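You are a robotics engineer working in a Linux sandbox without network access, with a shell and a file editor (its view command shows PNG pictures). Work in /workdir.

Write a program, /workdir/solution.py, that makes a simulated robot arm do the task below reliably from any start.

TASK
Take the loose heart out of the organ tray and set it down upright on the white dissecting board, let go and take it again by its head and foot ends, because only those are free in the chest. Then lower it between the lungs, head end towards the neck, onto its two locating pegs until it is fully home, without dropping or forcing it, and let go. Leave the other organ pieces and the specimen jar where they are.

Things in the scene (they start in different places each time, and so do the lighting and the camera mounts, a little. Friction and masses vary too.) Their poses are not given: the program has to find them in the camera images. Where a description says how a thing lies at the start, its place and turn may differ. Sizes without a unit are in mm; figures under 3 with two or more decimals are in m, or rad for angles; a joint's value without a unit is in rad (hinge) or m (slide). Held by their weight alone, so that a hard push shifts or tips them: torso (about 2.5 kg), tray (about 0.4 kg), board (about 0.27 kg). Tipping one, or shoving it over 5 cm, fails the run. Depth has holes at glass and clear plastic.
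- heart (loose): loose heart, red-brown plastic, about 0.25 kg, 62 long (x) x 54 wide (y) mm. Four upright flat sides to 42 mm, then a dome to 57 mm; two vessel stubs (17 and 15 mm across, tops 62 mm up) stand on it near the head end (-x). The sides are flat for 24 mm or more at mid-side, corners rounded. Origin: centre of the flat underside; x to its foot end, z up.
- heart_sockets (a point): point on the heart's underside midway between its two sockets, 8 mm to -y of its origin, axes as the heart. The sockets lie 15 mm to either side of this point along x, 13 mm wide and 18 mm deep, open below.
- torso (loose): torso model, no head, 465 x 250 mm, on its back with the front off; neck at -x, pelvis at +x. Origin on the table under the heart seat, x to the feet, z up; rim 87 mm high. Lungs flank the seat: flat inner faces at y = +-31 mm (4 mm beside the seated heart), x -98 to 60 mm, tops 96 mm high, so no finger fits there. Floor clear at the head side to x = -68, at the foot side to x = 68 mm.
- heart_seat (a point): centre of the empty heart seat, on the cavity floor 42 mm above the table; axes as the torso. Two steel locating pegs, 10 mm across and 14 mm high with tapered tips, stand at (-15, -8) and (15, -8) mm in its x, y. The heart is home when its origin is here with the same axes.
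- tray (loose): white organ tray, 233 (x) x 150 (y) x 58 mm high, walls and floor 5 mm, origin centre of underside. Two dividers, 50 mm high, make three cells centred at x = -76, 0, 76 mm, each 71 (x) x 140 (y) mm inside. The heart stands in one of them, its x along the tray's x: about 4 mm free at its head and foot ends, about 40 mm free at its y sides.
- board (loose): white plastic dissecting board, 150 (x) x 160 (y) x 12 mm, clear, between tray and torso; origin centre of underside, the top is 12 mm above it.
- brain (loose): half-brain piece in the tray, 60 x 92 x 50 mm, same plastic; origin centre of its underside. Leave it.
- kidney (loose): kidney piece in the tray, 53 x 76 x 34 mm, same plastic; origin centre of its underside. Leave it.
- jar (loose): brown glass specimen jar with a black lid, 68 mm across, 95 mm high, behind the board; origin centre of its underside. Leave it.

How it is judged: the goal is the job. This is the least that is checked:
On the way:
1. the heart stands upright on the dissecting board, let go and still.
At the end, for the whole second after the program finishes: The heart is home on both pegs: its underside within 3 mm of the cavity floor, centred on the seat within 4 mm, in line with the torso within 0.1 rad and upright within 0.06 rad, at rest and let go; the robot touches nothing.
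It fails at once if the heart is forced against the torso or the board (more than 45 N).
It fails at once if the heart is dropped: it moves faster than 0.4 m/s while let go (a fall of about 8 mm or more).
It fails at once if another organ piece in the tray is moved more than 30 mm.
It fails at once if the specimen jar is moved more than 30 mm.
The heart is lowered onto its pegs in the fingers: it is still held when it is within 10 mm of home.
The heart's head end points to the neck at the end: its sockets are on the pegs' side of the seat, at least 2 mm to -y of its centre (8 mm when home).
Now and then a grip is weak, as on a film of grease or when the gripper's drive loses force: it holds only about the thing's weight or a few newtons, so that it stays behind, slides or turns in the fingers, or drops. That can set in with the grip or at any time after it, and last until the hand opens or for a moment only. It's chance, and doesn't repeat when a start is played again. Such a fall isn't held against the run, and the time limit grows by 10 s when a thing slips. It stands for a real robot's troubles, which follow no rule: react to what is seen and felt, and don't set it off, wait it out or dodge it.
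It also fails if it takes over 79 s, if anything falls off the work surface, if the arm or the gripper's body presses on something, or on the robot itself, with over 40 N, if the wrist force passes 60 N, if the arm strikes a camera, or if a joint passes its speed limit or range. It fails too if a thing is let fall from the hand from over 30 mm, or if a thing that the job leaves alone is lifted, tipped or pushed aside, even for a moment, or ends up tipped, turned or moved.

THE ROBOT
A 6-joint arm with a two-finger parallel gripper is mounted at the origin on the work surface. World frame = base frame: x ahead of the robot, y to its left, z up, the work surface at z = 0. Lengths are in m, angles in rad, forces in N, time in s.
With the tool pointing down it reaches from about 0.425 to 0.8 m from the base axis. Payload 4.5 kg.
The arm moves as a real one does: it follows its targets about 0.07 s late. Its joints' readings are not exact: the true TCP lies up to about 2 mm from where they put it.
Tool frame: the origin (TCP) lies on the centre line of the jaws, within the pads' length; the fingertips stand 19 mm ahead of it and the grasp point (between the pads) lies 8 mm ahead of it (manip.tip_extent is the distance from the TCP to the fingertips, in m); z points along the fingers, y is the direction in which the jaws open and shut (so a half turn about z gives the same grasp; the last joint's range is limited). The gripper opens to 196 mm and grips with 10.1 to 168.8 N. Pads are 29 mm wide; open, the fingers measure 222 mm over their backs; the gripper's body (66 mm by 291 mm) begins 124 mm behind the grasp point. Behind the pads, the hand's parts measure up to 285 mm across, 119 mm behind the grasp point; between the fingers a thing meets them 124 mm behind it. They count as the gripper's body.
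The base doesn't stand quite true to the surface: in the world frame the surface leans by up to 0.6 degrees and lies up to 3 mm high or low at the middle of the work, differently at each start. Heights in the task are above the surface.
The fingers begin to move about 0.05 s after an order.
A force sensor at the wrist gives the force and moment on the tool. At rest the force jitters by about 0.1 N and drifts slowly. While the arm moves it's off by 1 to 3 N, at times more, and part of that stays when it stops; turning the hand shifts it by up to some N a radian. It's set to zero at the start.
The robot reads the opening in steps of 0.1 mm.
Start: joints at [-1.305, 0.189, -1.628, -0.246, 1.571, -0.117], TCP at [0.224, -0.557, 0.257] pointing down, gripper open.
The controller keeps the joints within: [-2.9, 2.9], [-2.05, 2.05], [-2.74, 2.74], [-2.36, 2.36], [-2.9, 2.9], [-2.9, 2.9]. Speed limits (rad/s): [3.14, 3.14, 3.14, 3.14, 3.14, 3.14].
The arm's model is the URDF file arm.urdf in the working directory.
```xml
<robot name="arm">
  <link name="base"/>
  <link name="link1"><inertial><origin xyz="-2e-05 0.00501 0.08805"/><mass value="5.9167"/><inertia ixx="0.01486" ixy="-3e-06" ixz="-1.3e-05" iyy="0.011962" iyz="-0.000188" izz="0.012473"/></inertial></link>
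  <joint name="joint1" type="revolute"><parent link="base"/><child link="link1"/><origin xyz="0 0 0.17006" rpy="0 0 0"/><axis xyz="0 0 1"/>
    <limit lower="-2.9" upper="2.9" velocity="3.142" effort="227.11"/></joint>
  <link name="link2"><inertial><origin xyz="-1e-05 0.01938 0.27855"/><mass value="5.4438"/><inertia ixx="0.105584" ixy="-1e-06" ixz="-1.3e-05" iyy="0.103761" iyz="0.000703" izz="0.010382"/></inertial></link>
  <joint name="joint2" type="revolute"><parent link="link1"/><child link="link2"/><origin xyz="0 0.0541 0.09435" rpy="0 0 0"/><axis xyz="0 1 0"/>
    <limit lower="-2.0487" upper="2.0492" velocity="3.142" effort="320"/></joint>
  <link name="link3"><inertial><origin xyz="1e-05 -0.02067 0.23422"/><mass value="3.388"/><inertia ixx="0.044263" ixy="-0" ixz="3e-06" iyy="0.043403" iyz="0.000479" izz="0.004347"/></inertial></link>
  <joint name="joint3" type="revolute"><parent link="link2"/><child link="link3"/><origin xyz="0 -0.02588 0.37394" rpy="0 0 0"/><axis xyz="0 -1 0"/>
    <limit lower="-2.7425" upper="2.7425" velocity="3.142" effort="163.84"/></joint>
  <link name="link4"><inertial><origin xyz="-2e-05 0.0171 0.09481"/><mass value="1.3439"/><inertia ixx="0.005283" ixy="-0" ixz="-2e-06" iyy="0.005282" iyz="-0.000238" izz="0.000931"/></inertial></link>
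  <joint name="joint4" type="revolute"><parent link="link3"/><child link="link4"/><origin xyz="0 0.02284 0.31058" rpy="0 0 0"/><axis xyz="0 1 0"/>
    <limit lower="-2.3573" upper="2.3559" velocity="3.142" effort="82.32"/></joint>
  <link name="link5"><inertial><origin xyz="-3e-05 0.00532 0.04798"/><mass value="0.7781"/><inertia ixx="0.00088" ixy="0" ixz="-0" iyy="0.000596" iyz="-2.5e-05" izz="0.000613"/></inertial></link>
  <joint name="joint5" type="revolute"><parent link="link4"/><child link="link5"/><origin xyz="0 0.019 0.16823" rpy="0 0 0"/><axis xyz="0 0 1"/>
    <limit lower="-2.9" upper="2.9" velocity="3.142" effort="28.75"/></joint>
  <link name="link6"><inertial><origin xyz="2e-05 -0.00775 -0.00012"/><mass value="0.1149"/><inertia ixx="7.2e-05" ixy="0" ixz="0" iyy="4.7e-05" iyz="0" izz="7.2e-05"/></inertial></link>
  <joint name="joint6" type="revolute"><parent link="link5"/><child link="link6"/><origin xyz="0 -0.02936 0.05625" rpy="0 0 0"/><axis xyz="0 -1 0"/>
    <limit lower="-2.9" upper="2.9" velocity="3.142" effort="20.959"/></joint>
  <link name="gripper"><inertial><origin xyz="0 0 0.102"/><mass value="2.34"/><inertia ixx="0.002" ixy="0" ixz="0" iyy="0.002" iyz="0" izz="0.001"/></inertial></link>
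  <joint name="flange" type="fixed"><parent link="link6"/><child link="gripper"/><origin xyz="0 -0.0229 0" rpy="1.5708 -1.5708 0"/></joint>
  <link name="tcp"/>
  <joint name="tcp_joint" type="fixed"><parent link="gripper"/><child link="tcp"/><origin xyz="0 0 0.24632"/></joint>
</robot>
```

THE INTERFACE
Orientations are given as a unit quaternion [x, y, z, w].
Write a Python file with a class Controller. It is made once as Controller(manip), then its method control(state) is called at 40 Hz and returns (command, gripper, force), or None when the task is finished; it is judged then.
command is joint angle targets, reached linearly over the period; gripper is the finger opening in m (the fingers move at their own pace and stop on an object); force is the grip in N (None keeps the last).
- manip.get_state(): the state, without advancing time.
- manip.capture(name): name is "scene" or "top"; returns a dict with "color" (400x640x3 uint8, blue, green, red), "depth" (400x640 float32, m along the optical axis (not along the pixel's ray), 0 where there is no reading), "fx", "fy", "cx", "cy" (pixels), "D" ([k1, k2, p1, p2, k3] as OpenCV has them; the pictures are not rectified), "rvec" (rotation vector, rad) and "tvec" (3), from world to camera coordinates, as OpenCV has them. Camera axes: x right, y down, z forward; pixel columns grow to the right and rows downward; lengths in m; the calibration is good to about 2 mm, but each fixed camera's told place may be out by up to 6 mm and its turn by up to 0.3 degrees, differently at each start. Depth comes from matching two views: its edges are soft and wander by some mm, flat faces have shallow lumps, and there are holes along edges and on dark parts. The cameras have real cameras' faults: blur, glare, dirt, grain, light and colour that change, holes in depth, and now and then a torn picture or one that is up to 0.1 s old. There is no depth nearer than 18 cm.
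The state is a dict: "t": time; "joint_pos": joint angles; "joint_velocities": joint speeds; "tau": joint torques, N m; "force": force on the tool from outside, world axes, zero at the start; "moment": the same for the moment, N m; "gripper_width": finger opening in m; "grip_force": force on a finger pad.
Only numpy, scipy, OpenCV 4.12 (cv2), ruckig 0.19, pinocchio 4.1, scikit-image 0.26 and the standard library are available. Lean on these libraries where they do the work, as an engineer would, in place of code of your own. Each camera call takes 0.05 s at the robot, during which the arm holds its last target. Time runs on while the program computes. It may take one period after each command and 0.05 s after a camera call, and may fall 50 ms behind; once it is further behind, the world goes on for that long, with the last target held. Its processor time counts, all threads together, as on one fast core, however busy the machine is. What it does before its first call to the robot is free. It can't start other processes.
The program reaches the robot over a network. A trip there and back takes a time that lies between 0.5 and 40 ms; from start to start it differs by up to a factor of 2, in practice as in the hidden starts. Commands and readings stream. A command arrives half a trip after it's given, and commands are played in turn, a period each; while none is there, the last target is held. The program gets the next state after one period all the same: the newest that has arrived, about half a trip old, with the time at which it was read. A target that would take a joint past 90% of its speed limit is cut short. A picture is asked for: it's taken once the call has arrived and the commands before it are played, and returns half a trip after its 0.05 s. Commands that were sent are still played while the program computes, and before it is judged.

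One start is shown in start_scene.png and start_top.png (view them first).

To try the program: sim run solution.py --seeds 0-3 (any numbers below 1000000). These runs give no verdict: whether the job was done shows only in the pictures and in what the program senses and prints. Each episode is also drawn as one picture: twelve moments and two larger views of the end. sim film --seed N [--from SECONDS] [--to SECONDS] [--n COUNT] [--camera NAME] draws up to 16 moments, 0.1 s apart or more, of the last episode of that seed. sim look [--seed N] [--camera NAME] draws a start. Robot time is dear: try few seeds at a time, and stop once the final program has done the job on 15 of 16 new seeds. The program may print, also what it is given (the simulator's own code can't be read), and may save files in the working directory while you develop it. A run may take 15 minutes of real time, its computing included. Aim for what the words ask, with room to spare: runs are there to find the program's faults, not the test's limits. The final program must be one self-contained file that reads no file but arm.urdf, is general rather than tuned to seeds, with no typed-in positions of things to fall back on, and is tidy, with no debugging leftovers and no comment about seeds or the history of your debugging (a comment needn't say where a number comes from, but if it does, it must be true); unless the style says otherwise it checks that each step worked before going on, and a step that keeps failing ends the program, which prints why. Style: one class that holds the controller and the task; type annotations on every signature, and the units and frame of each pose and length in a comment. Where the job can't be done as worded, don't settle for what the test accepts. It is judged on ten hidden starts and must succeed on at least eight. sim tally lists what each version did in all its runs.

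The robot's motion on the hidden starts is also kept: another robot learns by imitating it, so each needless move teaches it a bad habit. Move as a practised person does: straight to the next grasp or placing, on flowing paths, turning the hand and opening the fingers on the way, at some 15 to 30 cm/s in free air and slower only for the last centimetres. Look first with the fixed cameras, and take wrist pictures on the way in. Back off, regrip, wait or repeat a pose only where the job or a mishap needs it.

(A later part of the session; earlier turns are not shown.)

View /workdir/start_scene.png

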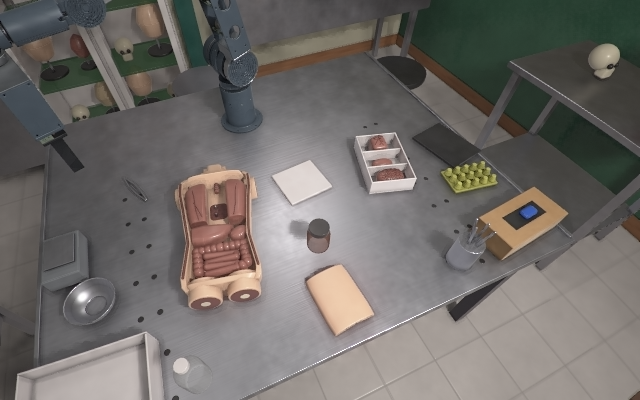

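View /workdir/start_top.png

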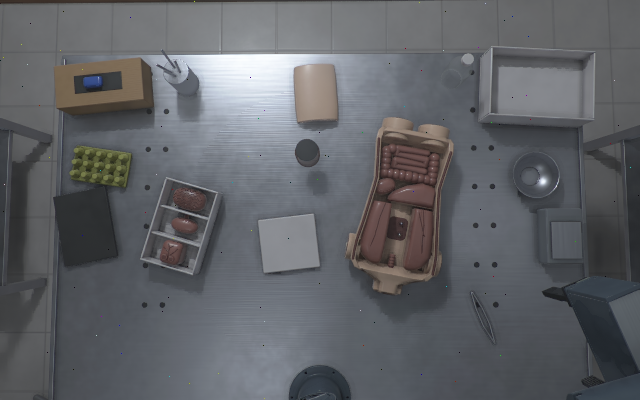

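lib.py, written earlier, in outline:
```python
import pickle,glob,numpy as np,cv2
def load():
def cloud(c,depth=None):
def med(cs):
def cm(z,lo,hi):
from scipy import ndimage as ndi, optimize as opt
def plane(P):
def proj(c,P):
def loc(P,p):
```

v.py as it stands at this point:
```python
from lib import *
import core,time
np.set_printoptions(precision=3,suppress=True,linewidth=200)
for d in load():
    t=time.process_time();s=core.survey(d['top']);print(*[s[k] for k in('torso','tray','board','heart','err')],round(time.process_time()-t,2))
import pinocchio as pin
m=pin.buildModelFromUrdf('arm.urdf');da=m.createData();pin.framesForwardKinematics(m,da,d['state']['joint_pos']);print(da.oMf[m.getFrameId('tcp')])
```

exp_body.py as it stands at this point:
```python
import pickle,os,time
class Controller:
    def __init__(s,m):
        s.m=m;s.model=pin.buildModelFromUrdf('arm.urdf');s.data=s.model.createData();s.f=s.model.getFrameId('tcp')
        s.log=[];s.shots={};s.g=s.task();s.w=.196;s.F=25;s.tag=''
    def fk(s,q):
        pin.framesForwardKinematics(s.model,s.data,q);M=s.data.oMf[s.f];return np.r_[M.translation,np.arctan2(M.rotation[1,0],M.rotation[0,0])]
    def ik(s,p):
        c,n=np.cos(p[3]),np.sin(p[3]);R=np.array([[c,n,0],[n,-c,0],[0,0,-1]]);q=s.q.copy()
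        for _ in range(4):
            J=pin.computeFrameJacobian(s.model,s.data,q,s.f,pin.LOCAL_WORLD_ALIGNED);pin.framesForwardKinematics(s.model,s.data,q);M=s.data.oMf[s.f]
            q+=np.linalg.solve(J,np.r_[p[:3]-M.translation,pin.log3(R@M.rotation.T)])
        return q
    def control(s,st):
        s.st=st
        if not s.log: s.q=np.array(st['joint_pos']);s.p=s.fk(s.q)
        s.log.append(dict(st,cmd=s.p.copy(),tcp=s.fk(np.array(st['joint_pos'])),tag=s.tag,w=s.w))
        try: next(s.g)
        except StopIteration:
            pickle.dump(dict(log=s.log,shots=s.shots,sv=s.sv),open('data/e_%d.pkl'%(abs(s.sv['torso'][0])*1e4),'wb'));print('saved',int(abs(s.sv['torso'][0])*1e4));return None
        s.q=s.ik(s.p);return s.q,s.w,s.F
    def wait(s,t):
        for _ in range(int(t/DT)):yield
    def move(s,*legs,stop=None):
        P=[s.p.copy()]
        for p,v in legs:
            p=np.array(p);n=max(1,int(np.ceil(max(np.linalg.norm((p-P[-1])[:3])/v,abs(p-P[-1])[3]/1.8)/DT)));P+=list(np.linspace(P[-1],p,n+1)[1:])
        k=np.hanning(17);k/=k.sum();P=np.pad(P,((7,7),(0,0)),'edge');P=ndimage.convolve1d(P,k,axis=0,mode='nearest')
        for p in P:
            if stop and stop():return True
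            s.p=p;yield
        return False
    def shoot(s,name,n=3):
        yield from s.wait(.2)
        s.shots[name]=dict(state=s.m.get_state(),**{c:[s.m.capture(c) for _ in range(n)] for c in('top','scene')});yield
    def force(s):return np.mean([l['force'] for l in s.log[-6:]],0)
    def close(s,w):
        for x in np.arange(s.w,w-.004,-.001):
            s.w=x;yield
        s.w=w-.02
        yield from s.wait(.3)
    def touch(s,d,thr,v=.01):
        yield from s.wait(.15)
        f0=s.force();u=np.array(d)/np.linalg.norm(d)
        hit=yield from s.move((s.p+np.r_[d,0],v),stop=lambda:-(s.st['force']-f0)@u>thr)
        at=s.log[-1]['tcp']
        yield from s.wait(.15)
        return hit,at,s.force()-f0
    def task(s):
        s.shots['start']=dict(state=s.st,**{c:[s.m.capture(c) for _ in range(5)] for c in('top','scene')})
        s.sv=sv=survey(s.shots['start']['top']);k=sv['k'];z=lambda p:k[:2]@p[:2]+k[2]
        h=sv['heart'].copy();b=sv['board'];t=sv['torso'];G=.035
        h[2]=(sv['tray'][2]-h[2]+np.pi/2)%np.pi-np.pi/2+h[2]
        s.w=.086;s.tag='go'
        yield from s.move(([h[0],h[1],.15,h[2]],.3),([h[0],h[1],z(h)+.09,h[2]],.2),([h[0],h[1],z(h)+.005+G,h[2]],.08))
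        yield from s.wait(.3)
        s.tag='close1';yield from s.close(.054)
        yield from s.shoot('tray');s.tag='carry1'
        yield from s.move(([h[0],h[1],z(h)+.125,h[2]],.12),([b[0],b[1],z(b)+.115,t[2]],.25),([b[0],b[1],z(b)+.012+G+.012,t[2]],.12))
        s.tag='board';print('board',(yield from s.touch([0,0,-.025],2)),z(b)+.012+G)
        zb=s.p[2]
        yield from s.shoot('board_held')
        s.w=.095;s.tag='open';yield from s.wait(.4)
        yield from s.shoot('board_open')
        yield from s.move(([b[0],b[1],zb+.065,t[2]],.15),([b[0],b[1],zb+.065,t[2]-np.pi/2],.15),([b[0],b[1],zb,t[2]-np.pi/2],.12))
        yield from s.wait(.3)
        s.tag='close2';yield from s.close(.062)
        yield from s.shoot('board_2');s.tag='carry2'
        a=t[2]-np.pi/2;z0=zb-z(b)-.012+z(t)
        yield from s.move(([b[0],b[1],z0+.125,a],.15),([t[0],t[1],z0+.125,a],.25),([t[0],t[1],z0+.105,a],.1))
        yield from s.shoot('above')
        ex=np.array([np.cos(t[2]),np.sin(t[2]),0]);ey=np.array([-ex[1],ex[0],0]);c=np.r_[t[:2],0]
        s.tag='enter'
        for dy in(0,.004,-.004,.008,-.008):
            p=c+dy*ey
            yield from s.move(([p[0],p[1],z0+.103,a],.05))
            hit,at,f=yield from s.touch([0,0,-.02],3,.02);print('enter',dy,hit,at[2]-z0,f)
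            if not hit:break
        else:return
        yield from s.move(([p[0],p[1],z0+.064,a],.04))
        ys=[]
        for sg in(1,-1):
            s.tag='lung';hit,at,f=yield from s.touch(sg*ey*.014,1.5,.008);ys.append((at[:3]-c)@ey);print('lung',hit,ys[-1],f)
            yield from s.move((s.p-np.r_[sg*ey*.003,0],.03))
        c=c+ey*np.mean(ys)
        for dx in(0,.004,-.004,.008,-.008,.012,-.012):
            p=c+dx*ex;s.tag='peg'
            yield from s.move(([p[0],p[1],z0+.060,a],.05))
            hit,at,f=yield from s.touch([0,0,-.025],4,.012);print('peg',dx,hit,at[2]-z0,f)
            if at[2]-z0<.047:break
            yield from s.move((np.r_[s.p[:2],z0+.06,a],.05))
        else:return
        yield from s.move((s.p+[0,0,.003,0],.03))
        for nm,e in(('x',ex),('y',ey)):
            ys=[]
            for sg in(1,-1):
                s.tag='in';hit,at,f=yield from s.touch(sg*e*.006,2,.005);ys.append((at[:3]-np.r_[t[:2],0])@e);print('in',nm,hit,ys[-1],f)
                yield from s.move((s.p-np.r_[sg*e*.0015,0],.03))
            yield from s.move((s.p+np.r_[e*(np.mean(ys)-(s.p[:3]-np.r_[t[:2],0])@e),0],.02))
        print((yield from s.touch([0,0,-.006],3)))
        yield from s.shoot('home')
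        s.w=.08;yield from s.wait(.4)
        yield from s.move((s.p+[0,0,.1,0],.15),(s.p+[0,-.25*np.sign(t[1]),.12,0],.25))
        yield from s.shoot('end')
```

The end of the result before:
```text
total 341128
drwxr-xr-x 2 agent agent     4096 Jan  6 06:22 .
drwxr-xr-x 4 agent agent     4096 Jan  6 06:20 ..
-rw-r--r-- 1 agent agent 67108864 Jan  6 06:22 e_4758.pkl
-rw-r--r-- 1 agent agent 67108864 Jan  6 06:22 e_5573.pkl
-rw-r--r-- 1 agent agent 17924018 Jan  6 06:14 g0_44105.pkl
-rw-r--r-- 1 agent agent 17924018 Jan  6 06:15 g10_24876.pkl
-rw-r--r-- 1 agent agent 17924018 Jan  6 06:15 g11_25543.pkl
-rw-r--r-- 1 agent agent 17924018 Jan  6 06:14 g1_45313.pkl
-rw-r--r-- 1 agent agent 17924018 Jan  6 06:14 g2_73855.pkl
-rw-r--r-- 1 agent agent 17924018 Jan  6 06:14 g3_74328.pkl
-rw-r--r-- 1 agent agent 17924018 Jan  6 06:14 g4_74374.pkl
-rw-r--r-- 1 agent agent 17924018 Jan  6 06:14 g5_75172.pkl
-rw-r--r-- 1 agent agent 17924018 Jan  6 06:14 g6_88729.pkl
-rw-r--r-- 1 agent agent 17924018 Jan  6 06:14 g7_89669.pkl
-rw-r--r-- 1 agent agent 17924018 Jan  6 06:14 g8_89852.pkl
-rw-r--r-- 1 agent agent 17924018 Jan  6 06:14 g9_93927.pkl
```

```bash
cd /workdir; python - <<'E'
s=open('exp_body.py').read()
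s=s.replace("pickle.dump(dict(log=s.log,shots=s.shots,sv=s.sv),open('data/e_%d.pkl'%(abs(s.sv['torso'][0])*1e4),'wb'));","n=abs(s.sv['torso'][0])*1e4;pickle.dump(dict(log=s.log,sv=s.sv,truth=s.truth),open('data/e_%d.pkl'%n,'wb'));[pickle.dump(v,open('data/s_%d_%s.pkl'%(n,k),'wb')) for k,v in s.shots.items()];")
s=s.replace("s.tag=''","s.tag='';s.truth={}")
s=s.replace("        print((yield from s.touch([0,0,-.006],3)))","        r=yield from s.touch([0,0,-.006],3);print(r);s.truth['seat']=r[1]")
s=s.replace("        yield from s.shoot('board_open')\n","").replace("        yield from s.shoot('home')\n","")
s=s.replace("(.12*","(.12*").replace("s.w=.086","s.w=.088")
open('exp_body.py','w').write(s)
E
cat core.py exp_body.py > exp.py; sim run exp.py --seeds 2-7 | cut -c1-200
```

```text
seed 2: ran (43.94 s, 0.56 s of it while the program computed)
  peaks (forces smoothed over 0.04 s; joint_speed as a share of its limit): {'wrist_N': 7.06, 'joint_speed': 0.57}
  printed:
    board (True, array([ 0.51679127, -0.05624605,  0.0485466 , -0.15562595]), array([-2.12275052,  0.03500457,  7.81635039])) 0.04879563812391783
    enter 0 False 0.08298870444961237 [-0.27806523  0.0279328   0.30450016]
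    lung True 0.0020815702191256443 [-0.93155085 -2.31061091  0.3798008 ]
    lung True -0.0059306964240327074 [ 0.95594137  3.21718257 -0.62546428]
    peg 0 True 0.052476525082110925 [-5.66468128 -0.01971478  5.09947193]
    peg 0.004 True 0.055660949143841176 [-1.51758128 -0.41875127  7.24357897]
    peg -0.004 True 0.04182941280851166 [-1.63697556 -0.48204274  7.73876287]
    in x True -0.0019108197002069293 [-2.62631265  0.30915526  0.69346049]
    in x True -0.005159038117909573 [ 2.75129707 -0.41436985 -0.77980953]
    in y True -9.978448574862751e-05 [-0.66824937 -2.89953674  0.79204956]
    in y True -0.0032697515385101458 [ 0.82650843  3.74759435 -0.08635572]
    (True, array([ 0.52197878,  0.20742688,  0.07973632, -1.72644903]), array([-1.84035527, -1.00479212,  8.08688541]))
    saved 5253
seed 3: ran (44.31 s, 0.93 s of it while the program computed)
  peaks (forces smoothed over 0.04 s; joint_speed as a share of its limit): {'wrist_N': 9.08, 'joint_speed': 0.57}
  printed:
    board (True, array([ 0.45065718, -0.01639228,  0.04808236,  0.02639171]), array([-2.98431473,  0.53959572,  8.75585797])) 0.049035402187493804
    enter 0 False 0.0829917989057441 [ 0.00424673 -0.12760048  0.03423862]
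    lung True 0.008254825849418265 [-0.04062814 -3.23786795 -0.58745143]
    lung True -7.317700419403701e-05 [-0.17771301  3.99046489  0.7478501 ]
    peg 0 True 0.050643402867045946 [5.42734161 0.16881349 4.15043889]
    peg 0.004 True 0.04131958170085465 [-6.9855644   2.78787238  8.33044269]
    in x True 0.004171381715679452 [-3.29311525  0.61454266 -0.74509931]
    in x True 0.0008435106694544491 [ 3.58037291  0.71244679 -0.83898718]
    in y True 0.00571284684108025 [-0.01276652 -2.82307502 -0.74567266]
    in y True 0.0024043456881110052 [0.70640769 2.9888029  0.73470754]
    (True, array([ 0.47978846, -0.29324847,  0.0769121 , -1.54430846]), array([-2.22818058,  2.2427567 ,  8.75773822]))
    saved 4772
seed 4: ran (41.86 s, 0.33 s of it while the program computed)
  peaks (forces smoothed over 0.04 s; joint_speed as a share of its limit): {'wrist_N': 10.93, 'joint_speed': 0.57}
  printed:
    board (True, array([ 0.42302409,  0.09680673,  0.04674267, -0.17427828]), array([-3.15869292, -0.20586556, 10.6752296 ])) 0.04715058122410812
    enter 0 False 0.0829838734306431 [-0.23178274 -0.12669795  0.23841935]
    lung True 0.004200645746828081 [-0.73218721 -3.79865416  0.41922958]
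    lung True -0.0039630069966341405 [ 0.82236466  4.34929539 -1.08806175]
    peg 0 True 0.052144802294629686 [ 3.99092192 -0.43809359  4.41736214]
    peg 0.004 True 0.042434503915016505 [-5.32478986 -2.2797616  10.1896114 ]
    in x True 0.004291723962371044 [-2.92637057  0.89136639 -0.36848301]
    in x True 0.0010045336421088977 [ 2.88652625 -0.48208878 -0.79859259]
    in y True 0.0016083830892187232 [-0.50666465 -3.41326919  0.94328951]
    in y True -0.0016278504260586425 [ 0.52049933  3.93418747 -0.44708213]
    (True, array([ 0.48982582,  0.39767288,  0.07535093, -1.74508025]), array([-1.19045757, -0.49560865,  6.84860646]))
    saved 4868
seed 5: stopped at 5.76 s: the force at the wrist passed 60 N (5.76 s, 0.44 s of it while the program computed)
  peaks (forces smoothed over 0.04 s; joint_speed as a share of its limit): {'wrist_N': 60.57, 'joint_speed': 0.46}
  printed:
    /workdir/exp.py:36: RuntimeWarning: Mean of empty slice.
      return p,np.abs(r.fun).mean()
    numpy/_core/_methods.py:144: RuntimeWarning: invalid value encountered in scalar divide
      ret = ret.dtype.type(ret / rcount)
seed 6: ran (42.06 s, 0.53 s of it while the program computed)
  peaks (forces smoothed over 0.04 s; joint_speed as a share of its limit): {'wrist_N': 8.37, 'joint_speed': 0.57}
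  printed:
    board (True, array([ 0.45680281, -0.02231389,  0.0538093 , -0.0613808 ]), array([-3.09320295,  0.16907621,  9.62911074])) 0.0527786260012418
    enter 0 False 0.08299113650878914 [-0.32919228  0.11215533 -0.17656068]
    lung True 0.007966170981671385 [-0.85797324 -3.5852504   0.87913847]
    lung True -0.00021885443318930785 [0.28217917 3.69703107 0.18921743]
    peg 0 True 0.05509056255511375 [ 4.04044514 -0.54543747  4.68273552]
    peg 0.004 True 0.043403400555200373 [-2.25959445 -0.18983815  8.55187542]
    in x True 0.0052556979383742075 [-2.72840597  0.09876142  0.81976496]
    in x True 0.0020022247629325088 [ 2.85698931  0.19814401 -0.37695348]
    in y True 0.005341617000441719 [ 0.56958052 -3.08294178  0.47193799]
    in y True 0.0020346787305200523 [ 0.03907413  4.07189827 -0.82490569]
    (True, array([ 0.5209959 ,  0.25907414,  0.08332037, -1.63215017]), array([-2.51219334, -0.94886053,  8.52085913]))
    saved 5167
seed 7: ran (45.15 s, 0.4 s of it while the program computed)
  peaks (forces smoothed over 0.04 s; joint_speed as a share of its limit): {'wrist_N': 6.35, 'joint_speed': 0.57}
  printed:
    board (True, array([ 0.52303384,  0.02264293,  0.04973417, -0.11302659]), array([-0.76964473, -1.16668962,  4.60140963])) 0.04842161041122931
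    enter 0 False 0.08299128807179114 [ 0.07355489  0.12141595 -0.37189534]
    lung False 0.013985895872331858 [ 0.03699036 -0.16383203  0.84413736]
    lung False -0.0029908838112718715 [0.2524941  0.12030137 0.17585963]
    peg 0 True 0.03597512679929134 [0.45743768 0.03188065 5.16913801]
    in x True -0.000575008819278875 [-2.70837867  1.01479741  0.58751127]
    in x True -0.0017663140229391208 [ 1.58986923 -0.05861283  0.73723293]
    in y False 0.011481519018656529 [ 0.0616662  0.2172964 -0.6295481]
    in y False 0.004061458964342313 [0.27332861 1.12025827 0.62264381]
    (True, array([ 0.54808697, -0.21908062,  0.07155851, -1.68367532]), array([0.50128233, 1.82188145, 4.37636538]))
    saved 5476
seed 2 drawn, picture: /workdir/pics/film_20_2.png
seed 3 drawn, picture: /workdir/pics/film_20_3.png
seed 4 drawn, picture: /workdir/pics/film_20_4.png
seed 5 drawn, picture: /workdir/pics/film_20_5.png
seed 6 drawn, picture: /workdir/pics/film_20_6.png
seed 7 drawn, picture: /workdir/pics/film_20_7.png
6 run
```

View /workdir/pics/film_20_5.png

View /workdir/pics/film_20_7.png

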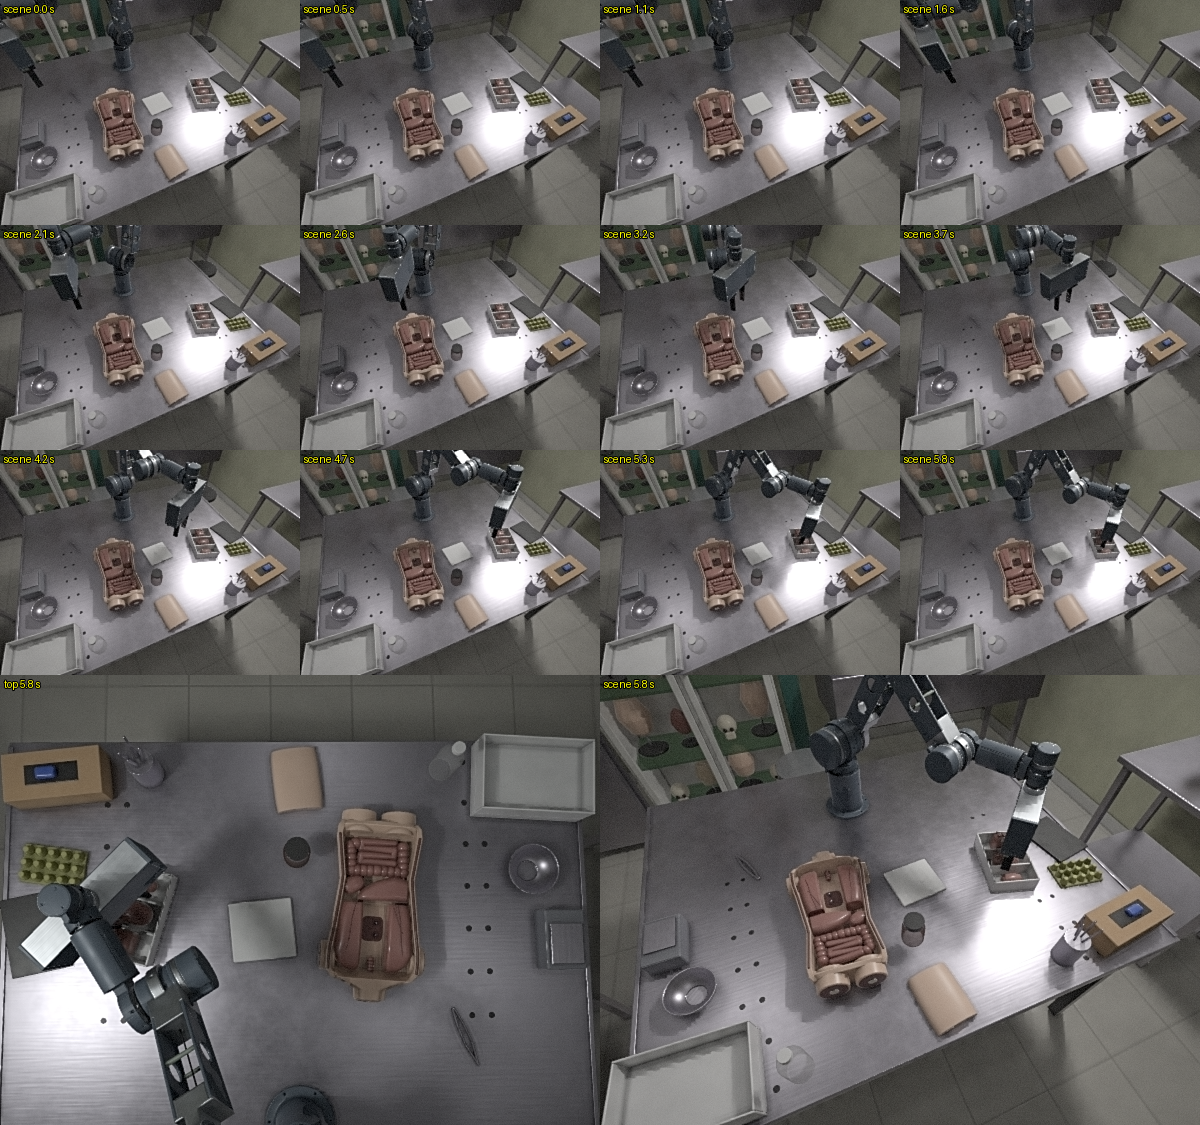

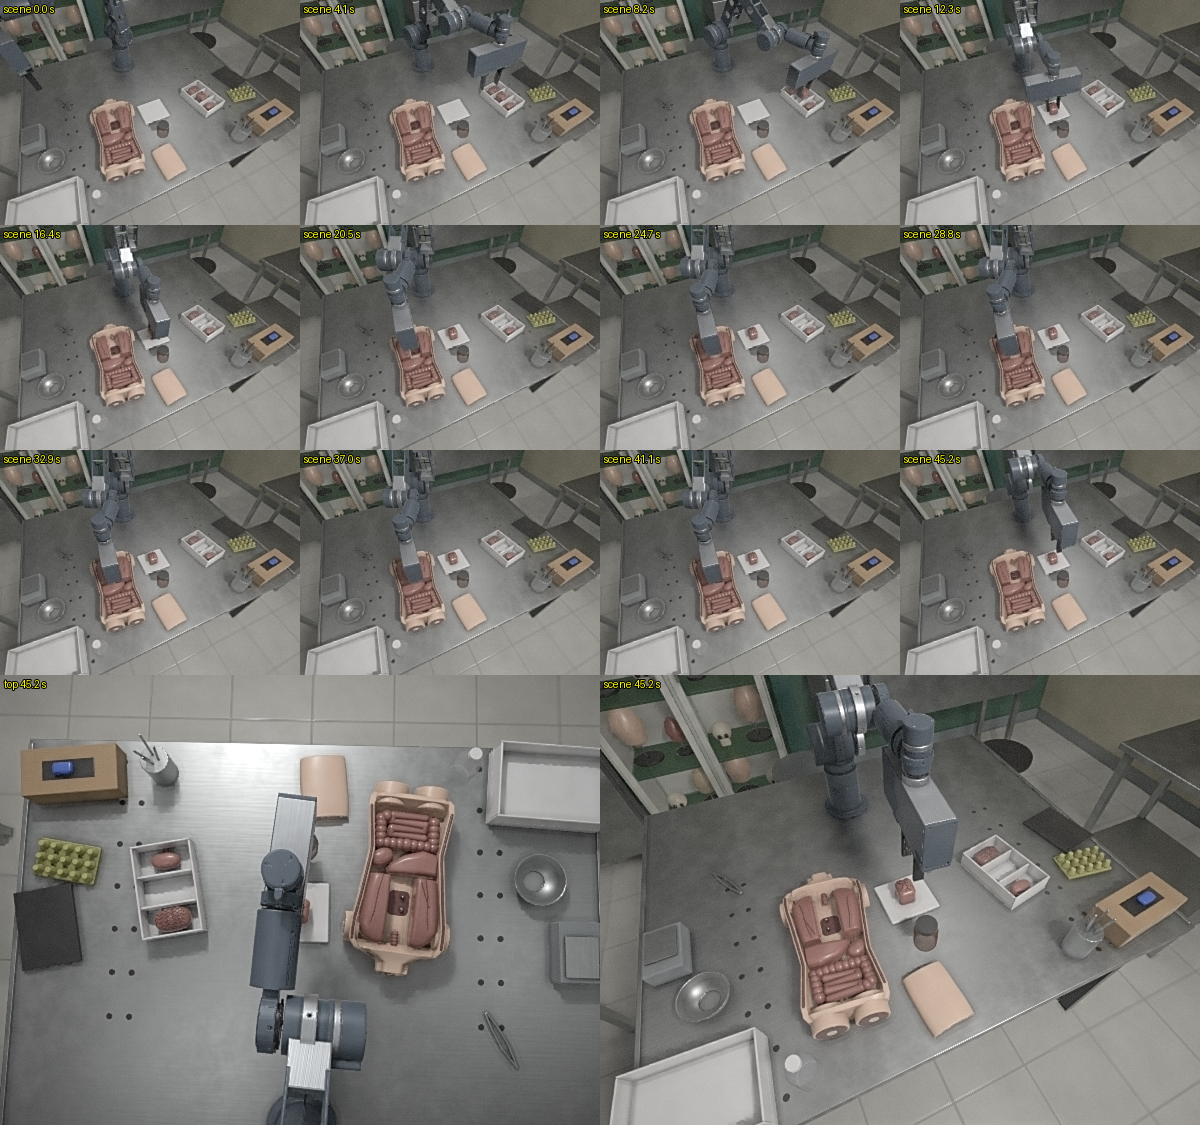

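```bash
cd /workdir; cat >> lib.py <<'E'
def plot(series,t,W=1800,H=220,tags=None):
    ims=[]
    for name,ys in series:
        ys=np.array(ys).reshape(len(t),-1);im=np.full((H,W,3),255,np.uint8);lo,hi=ys.min(),ys.max()+1e-9
        X=((t-t[0])/(t[-1]-t[0])*(W-1))
        for s in range(int(t[0])+1,int(t[-1])+1):
            x=int((s-t[0])/(t[-1]-t[0])*(W-1));cv2.line(im,(x,0),(x,H),(225,225,225));cv2.putText(im,str(s),(x,H-3),0,.4,(0,0,0))
        if lo<0<hi:y=int(H-5-(0-lo)/(hi-lo)*(H-10));cv2.line(im,(0,y),(W,y),(200,200,200))
        for j in range(ys.shape[1]):
            cv2.polylines(im,[np.c_[X,H-5-(ys[:,j]-lo)/(hi-lo)*(H-10)].astype(np.int32)],False,[(0,0,220),(0,160,0),(220,0,0),(0,0,0)][j])
        cv2.putText(im,'%s %.4g..%.4g'%(name,lo,hi),(5,15),0,.5,(0,0,0));cv2.line(im,(0,H-1),(W,H-1),(0,0,0));ims.append(im)
    return np.vstack(ims)
E
cat > v.py <<'E'
from lib import *
o=[]
for n in(5476,5167):
    L=pickle.load(open('data/e_%d.pkl'%n,'rb'))['log'];L=[l for l in L if l['t']<24];t=np.array([l['t'] for l in L]);g=lambda k:np.array([l[k] for l in L])
    o.append(plot([('F',g('force')),('grip',g('grip_force')),('w',np.clip(g('gripper_width'),0,.1)),('z',g('tcp')[:,2])],t))
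    for l in L:
        if l['tag']=='close2':print(round(l['t'],3),round(l['w'],4),round(l['gripper_width'],4),round(l['grip_force'],1),l['force'].round(2))
cv2.imwrite('a.png',np.vstack(o))
rows=[]
for k in('tray','board_held','board_2','above'):
    s=pickle.load(open('data/s_5167_%s.pkl'%k,'rb'));r=[]
    for c in('top','scene'):
        d,col=med(s[c]);P=cloud(s[c][0],d);sl=np.s_[40:340,70:550];r+=[col[sl],cm(P[...,2],0,.5)[sl]]
    rows.append(np.hstack(r))
cv2.imwrite('b.png',np.vstack(rows))
E
python v.py
```

View /workdir/a.png

View /workdir/b.png

```text
15.542 0.095 0.0951 0.0 [-0.3  -0.66  0.15]
15.567 0.094 0.0951 0.0 [-0.29 -0.7   0.31]
15.592 0.093 0.0951 0.0 [-0.5  -0.66  0.11]
15.617 0.092 0.0948 0.0 [-0.48 -0.81 -0.14]
15.642 0.091 0.0942 0.0 [-0.14 -1.01  0.1 ]
15.667 0.09 0.0934 0.0 [-0.17 -0.89  0.02]
15.692 0.089 0.0925 0.0 [-0.16 -0.8   0.01]
15.717 0.088 0.0916 0.0 [-0.12 -0.88  0.11]
15.742 0.087 0.0906 0.0 [-0.22 -0.75  0.04]
15.767 0.086 0.0897 0.0 [-0.15 -0.83  0.18]
15.792 0.085 0.0887 0.0 [ 0.06 -0.75  0.03]
15.817 0.084 0.0878 0.0 [-0.19 -0.56 -0.07]
15.842 0.083 0.0867 0.0 [-0.16 -0.61  0.27]
15.867 0.082 0.0857 0.0 [-0.45 -0.61  0.26]
15.892 0.081 0.0848 0.0 [-0.24 -0.72  0.03]
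15.917 0.08 0.0837 0.0 [-0.08 -0.78  0.04]
15.942 0.079 0.0827 0.0 [-0.05 -0.7   0.22]
15.967 0.078 0.0817 0.0 [-0.32 -0.73  0.15]
15.992 0.077 0.0808 0.0 [-0.1  -0.61  0.3 ]
16.017 0.076 0.0797 0.0 [-0.28 -0.57  0.16]
16.042 0.075 0.0787 0.0 [-0.09 -0.51  0.25]
16.067 0.074 0.0778 0.0 [-0.25 -0.62  0.21]
16.092 0.073 0.0767 0.0 [-0.14 -0.76  0.24]
16.117 0.072 0.0757 0.0 [ 0.05 -0.63  0.36]
16.142 0.071 0.0746 0.0 [-0.29 -0.69  0.18]
16.167 0.07 0.0738 0.0 [-0.4  -0.54  0.34]
16.192 0.069 0.0727 0.0 [-0.11 -0.44 -0.07]
16.217 0.068 0.0717 0.0 [-0.25 -0.66  0.18]
16.242 0.067 0.0708 0.0 [ 0.51 -1.24  0.01]
16.267 0.066 0.0697 0.4 [ 0.66 -0.67 -0.71]
16.292 0.065 0.0687 0.5 [ 0.86 -0.65 -0.2 ]
16.317 0.064 0.0678 0.5 [ 0.89 -0.82 -0.3 ]
16.342 0.063 0.0668 0.6 [ 0.87 -1.02 -0.04]
16.367 0.062 0.0657 0.5 [ 0.84 -0.75 -0.15]
16.392 0.061 0.0647 0.5 [ 0.79 -0.89  0.18]
16.417 0.06 0.0638 0.5 [ 0.78 -0.81  0.23]
16.442 0.059 0.0627 0.5 [ 0.97 -0.9   0.11]
16.467 0.058 0.0618 12.6 [ 0.31 -0.79  0.24]
16.492 0.042 0.0617 25.0 [ 0.57 -0.96  0.19]
16.517 0.042 0.0617 25.0 [ 0.56 -0.83  0.24]
16.542 0.042 0.0617 25.0 [ 0.48 -0.65  0.31]
16.567 0.042 0.0617 25.0 [ 0.56 -0.74  0.28]
16.592 0.042 0.0617 25.0 [ 0.67 -0.62  0.4 ]
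16.617 0.042 0.0617 25.0 [ 0.49 -0.82  0.39]
16.642 0.042 0.0617 25.0 [ 0.53 -0.66  0.18]
16.667 0.042 0.0617 25.0 [ 0.6  -0.74  0.17]
16.692 0.042 0.0617 25.0 [ 0.68 -0.72  0.26]
16.717 0.042 0.0617 25.0 [ 0.48 -0.82  0.3 ]
16.742 0.042 0.0617 25.0 [ 0.6  -0.83  0.39]
16.767 0.042 0.0617 25.0 [ 0.52 -0.75  0.19]
16.792 0.042 0.0617 25.0 [ 0.55 -0.6   0.32]
16.817 0.042 0.0617 25.0 [ 0.64 -0.63  0.26]
16.842 0.042 0.0617 25.0 [ 0.32 -0.64  0.14]
16.867 0.042 0.0617 25.0 [ 0.69 -0.89  0.34]
16.892 0.042 0.0617 25.0 [ 0.57 -0.71  0.27]
16.917 0.042 0.0617 25.0 [ 0.43 -0.72  0.17]
16.942 0.042 0.0617 25.0 [ 0.47 -0.76  0.39]
17.317 0.042 0.0617 25.0 [ 0.71 -0.92  0.28]
14.1 0.095 0.0951 0.0 [-0.04 -0.65  0.12]
14.125 0.094 0.0951 0.0 [ 0.34 -0.46  0.14]
14.15 0.093 0.0951 0.0 [ 0.28 -0.5   0.33]
14.175 0.092 0.0948 0.0 [ 0.39 -0.35  0.19]
14.2 0.091 0.0942 0.0 [ 0.41 -0.37  0.25]
14.225 0.09 0.0934 0.0 [ 0.35 -0.57 -0.03]
14.25 0.089 0.0925 0.0 [ 0.28 -0.69  0.1 ]
14.275 0.088 0.0916 0.0 [ 0.27 -0.64  0.03]
14.3 0.087 0.0906 0.0 [ 0.25 -0.54  0.02]
14.325 0.086 0.0897 0.0 [ 0.23 -0.24  0.05]
14.35 0.085 0.0887 0.0 [ 0.4  -0.6   0.21]
14.375 0.084 0.0878 0.0 [ 0.4  -0.69  0.06]
14.4 0.083 0.0867 0.0 [ 0.32 -0.46 -0.06]
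14.425 0.082 0.0857 0.0 [ 0.1  -0.42  0.16]
14.45 0.081 0.0848 0.0 [ 0.19 -0.24 -0.  ]
14.475 0.08 0.0837 0.0 [ 0.4  -0.37  0.08]
14.5 0.079 0.0827 0.0 [ 0.33 -0.57  0.06]
14.525 0.078 0.0817 0.0 [ 0.25 -0.38  0.26]
14.55 0.077 0.0808 0.0 [ 0.17 -0.45  0.09]
14.575 0.076 0.0797 0.0 [ 0.16 -0.59  0.04]
14.6 0.075 0.0787 0.0 [ 0.15 -0.3  -0.12]
14.625 0.074 0.0778 0.0 [ 0.11 -0.39  0.03]
14.65 0.073 0.0767 0.0 [ 0.22 -0.42  0.12]
14.675 0.072 0.0757 0.0 [ 0.44 -0.42  0.13]
14.7 0.071 0.0746 0.0 [ 0.29 -0.45  0.33]
14.725 0.07 0.0738 0.0 [ 0.27 -0.37  0.28]
14.75 0.069 0.0727 0.0 [ 0.11 -0.37  0.09]
14.775 0.068 0.0717 0.0 [ 0.21 -0.49  0.11]
14.8 0.067 0.0708 0.0 [ 0.25 -0.41  0.16]
14.825 0.066 0.0697 0.0 [ 0.14 -0.55  0.06]
14.85 0.065 0.0687 0.0 [ 0.21 -0.39  0.13]
14.875 0.064 0.0678 0.3 [ 0.88 -0.6   0.19]
14.9 0.063 0.0668 0.2 [ 0.3  -0.09  0.35]
14.925 0.062 0.0657 0.2 [ 0.59 -0.43 -0.05]
14.95 0.061 0.0647 0.2 [ 0.64 -0.6   0.1 ]
14.975 0.06 0.0638 0.3 [ 0.69 -0.28  0.18]
15.0 0.059 0.0627 0.4 [ 0.58 -0.47  0.17]
15.025 0.058 0.0618 10.8 [ 0.44 -0.66  0.72]
15.05 0.042 0.0617 24.9 [ 0.57 -0.47  0.29]
15.075 0.042 0.0617 24.9 [ 0.58 -0.27  0.24]
15.1 0.042 0.0617 24.9 [ 0.63 -0.09  0.29]
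15.125 0.042 0.0617 24.9 [0.71 0.   0.36]
15.15 0.042 0.0617 24.9 [ 0.64 -0.23  0.33]
15.175 0.042 0.0617 24.9 [ 0.44 -0.27  0.19]
15.2 0.042 0.0617 24.9 [0.76 0.05 0.3 ]
15.225 0.042 0.0617 24.9 [ 0.73 -0.07  0.25]
15.25 0.042 0.0617 24.9 [ 0.66 -0.3   0.34]
15.275 0.042 0.0617 24.9 [ 0.49 -0.09  0.29]
15.3 0.042 0.0617 24.9 [ 0.51 -0.09  0.31]
15.325 0.042 0.0617 24.9 [ 0.5  -0.25  0.32]
15.35 0.042 0.0617 24.9 [ 0.56 -0.25  0.4 ]
15.375 0.042 0.0617 24.9 [ 0.54 -0.22  0.41]
15.4 0.042 0.0617 24.9 [ 0.7  -0.11  0.23]
15.425 0.042 0.0617 24.9 [ 0.65 -0.1   0.36]
15.45 0.042 0.0617 24.9 [ 0.56 -0.08  0.27]
15.475 0.042 0.0617 24.9 [0.59 0.05 0.48]
15.5 0.042 0.0617 24.9 [ 0.77 -0.01  0.31]
15.883 0.042 0.0617 24.9 [0.88 0.03 0.31]
```

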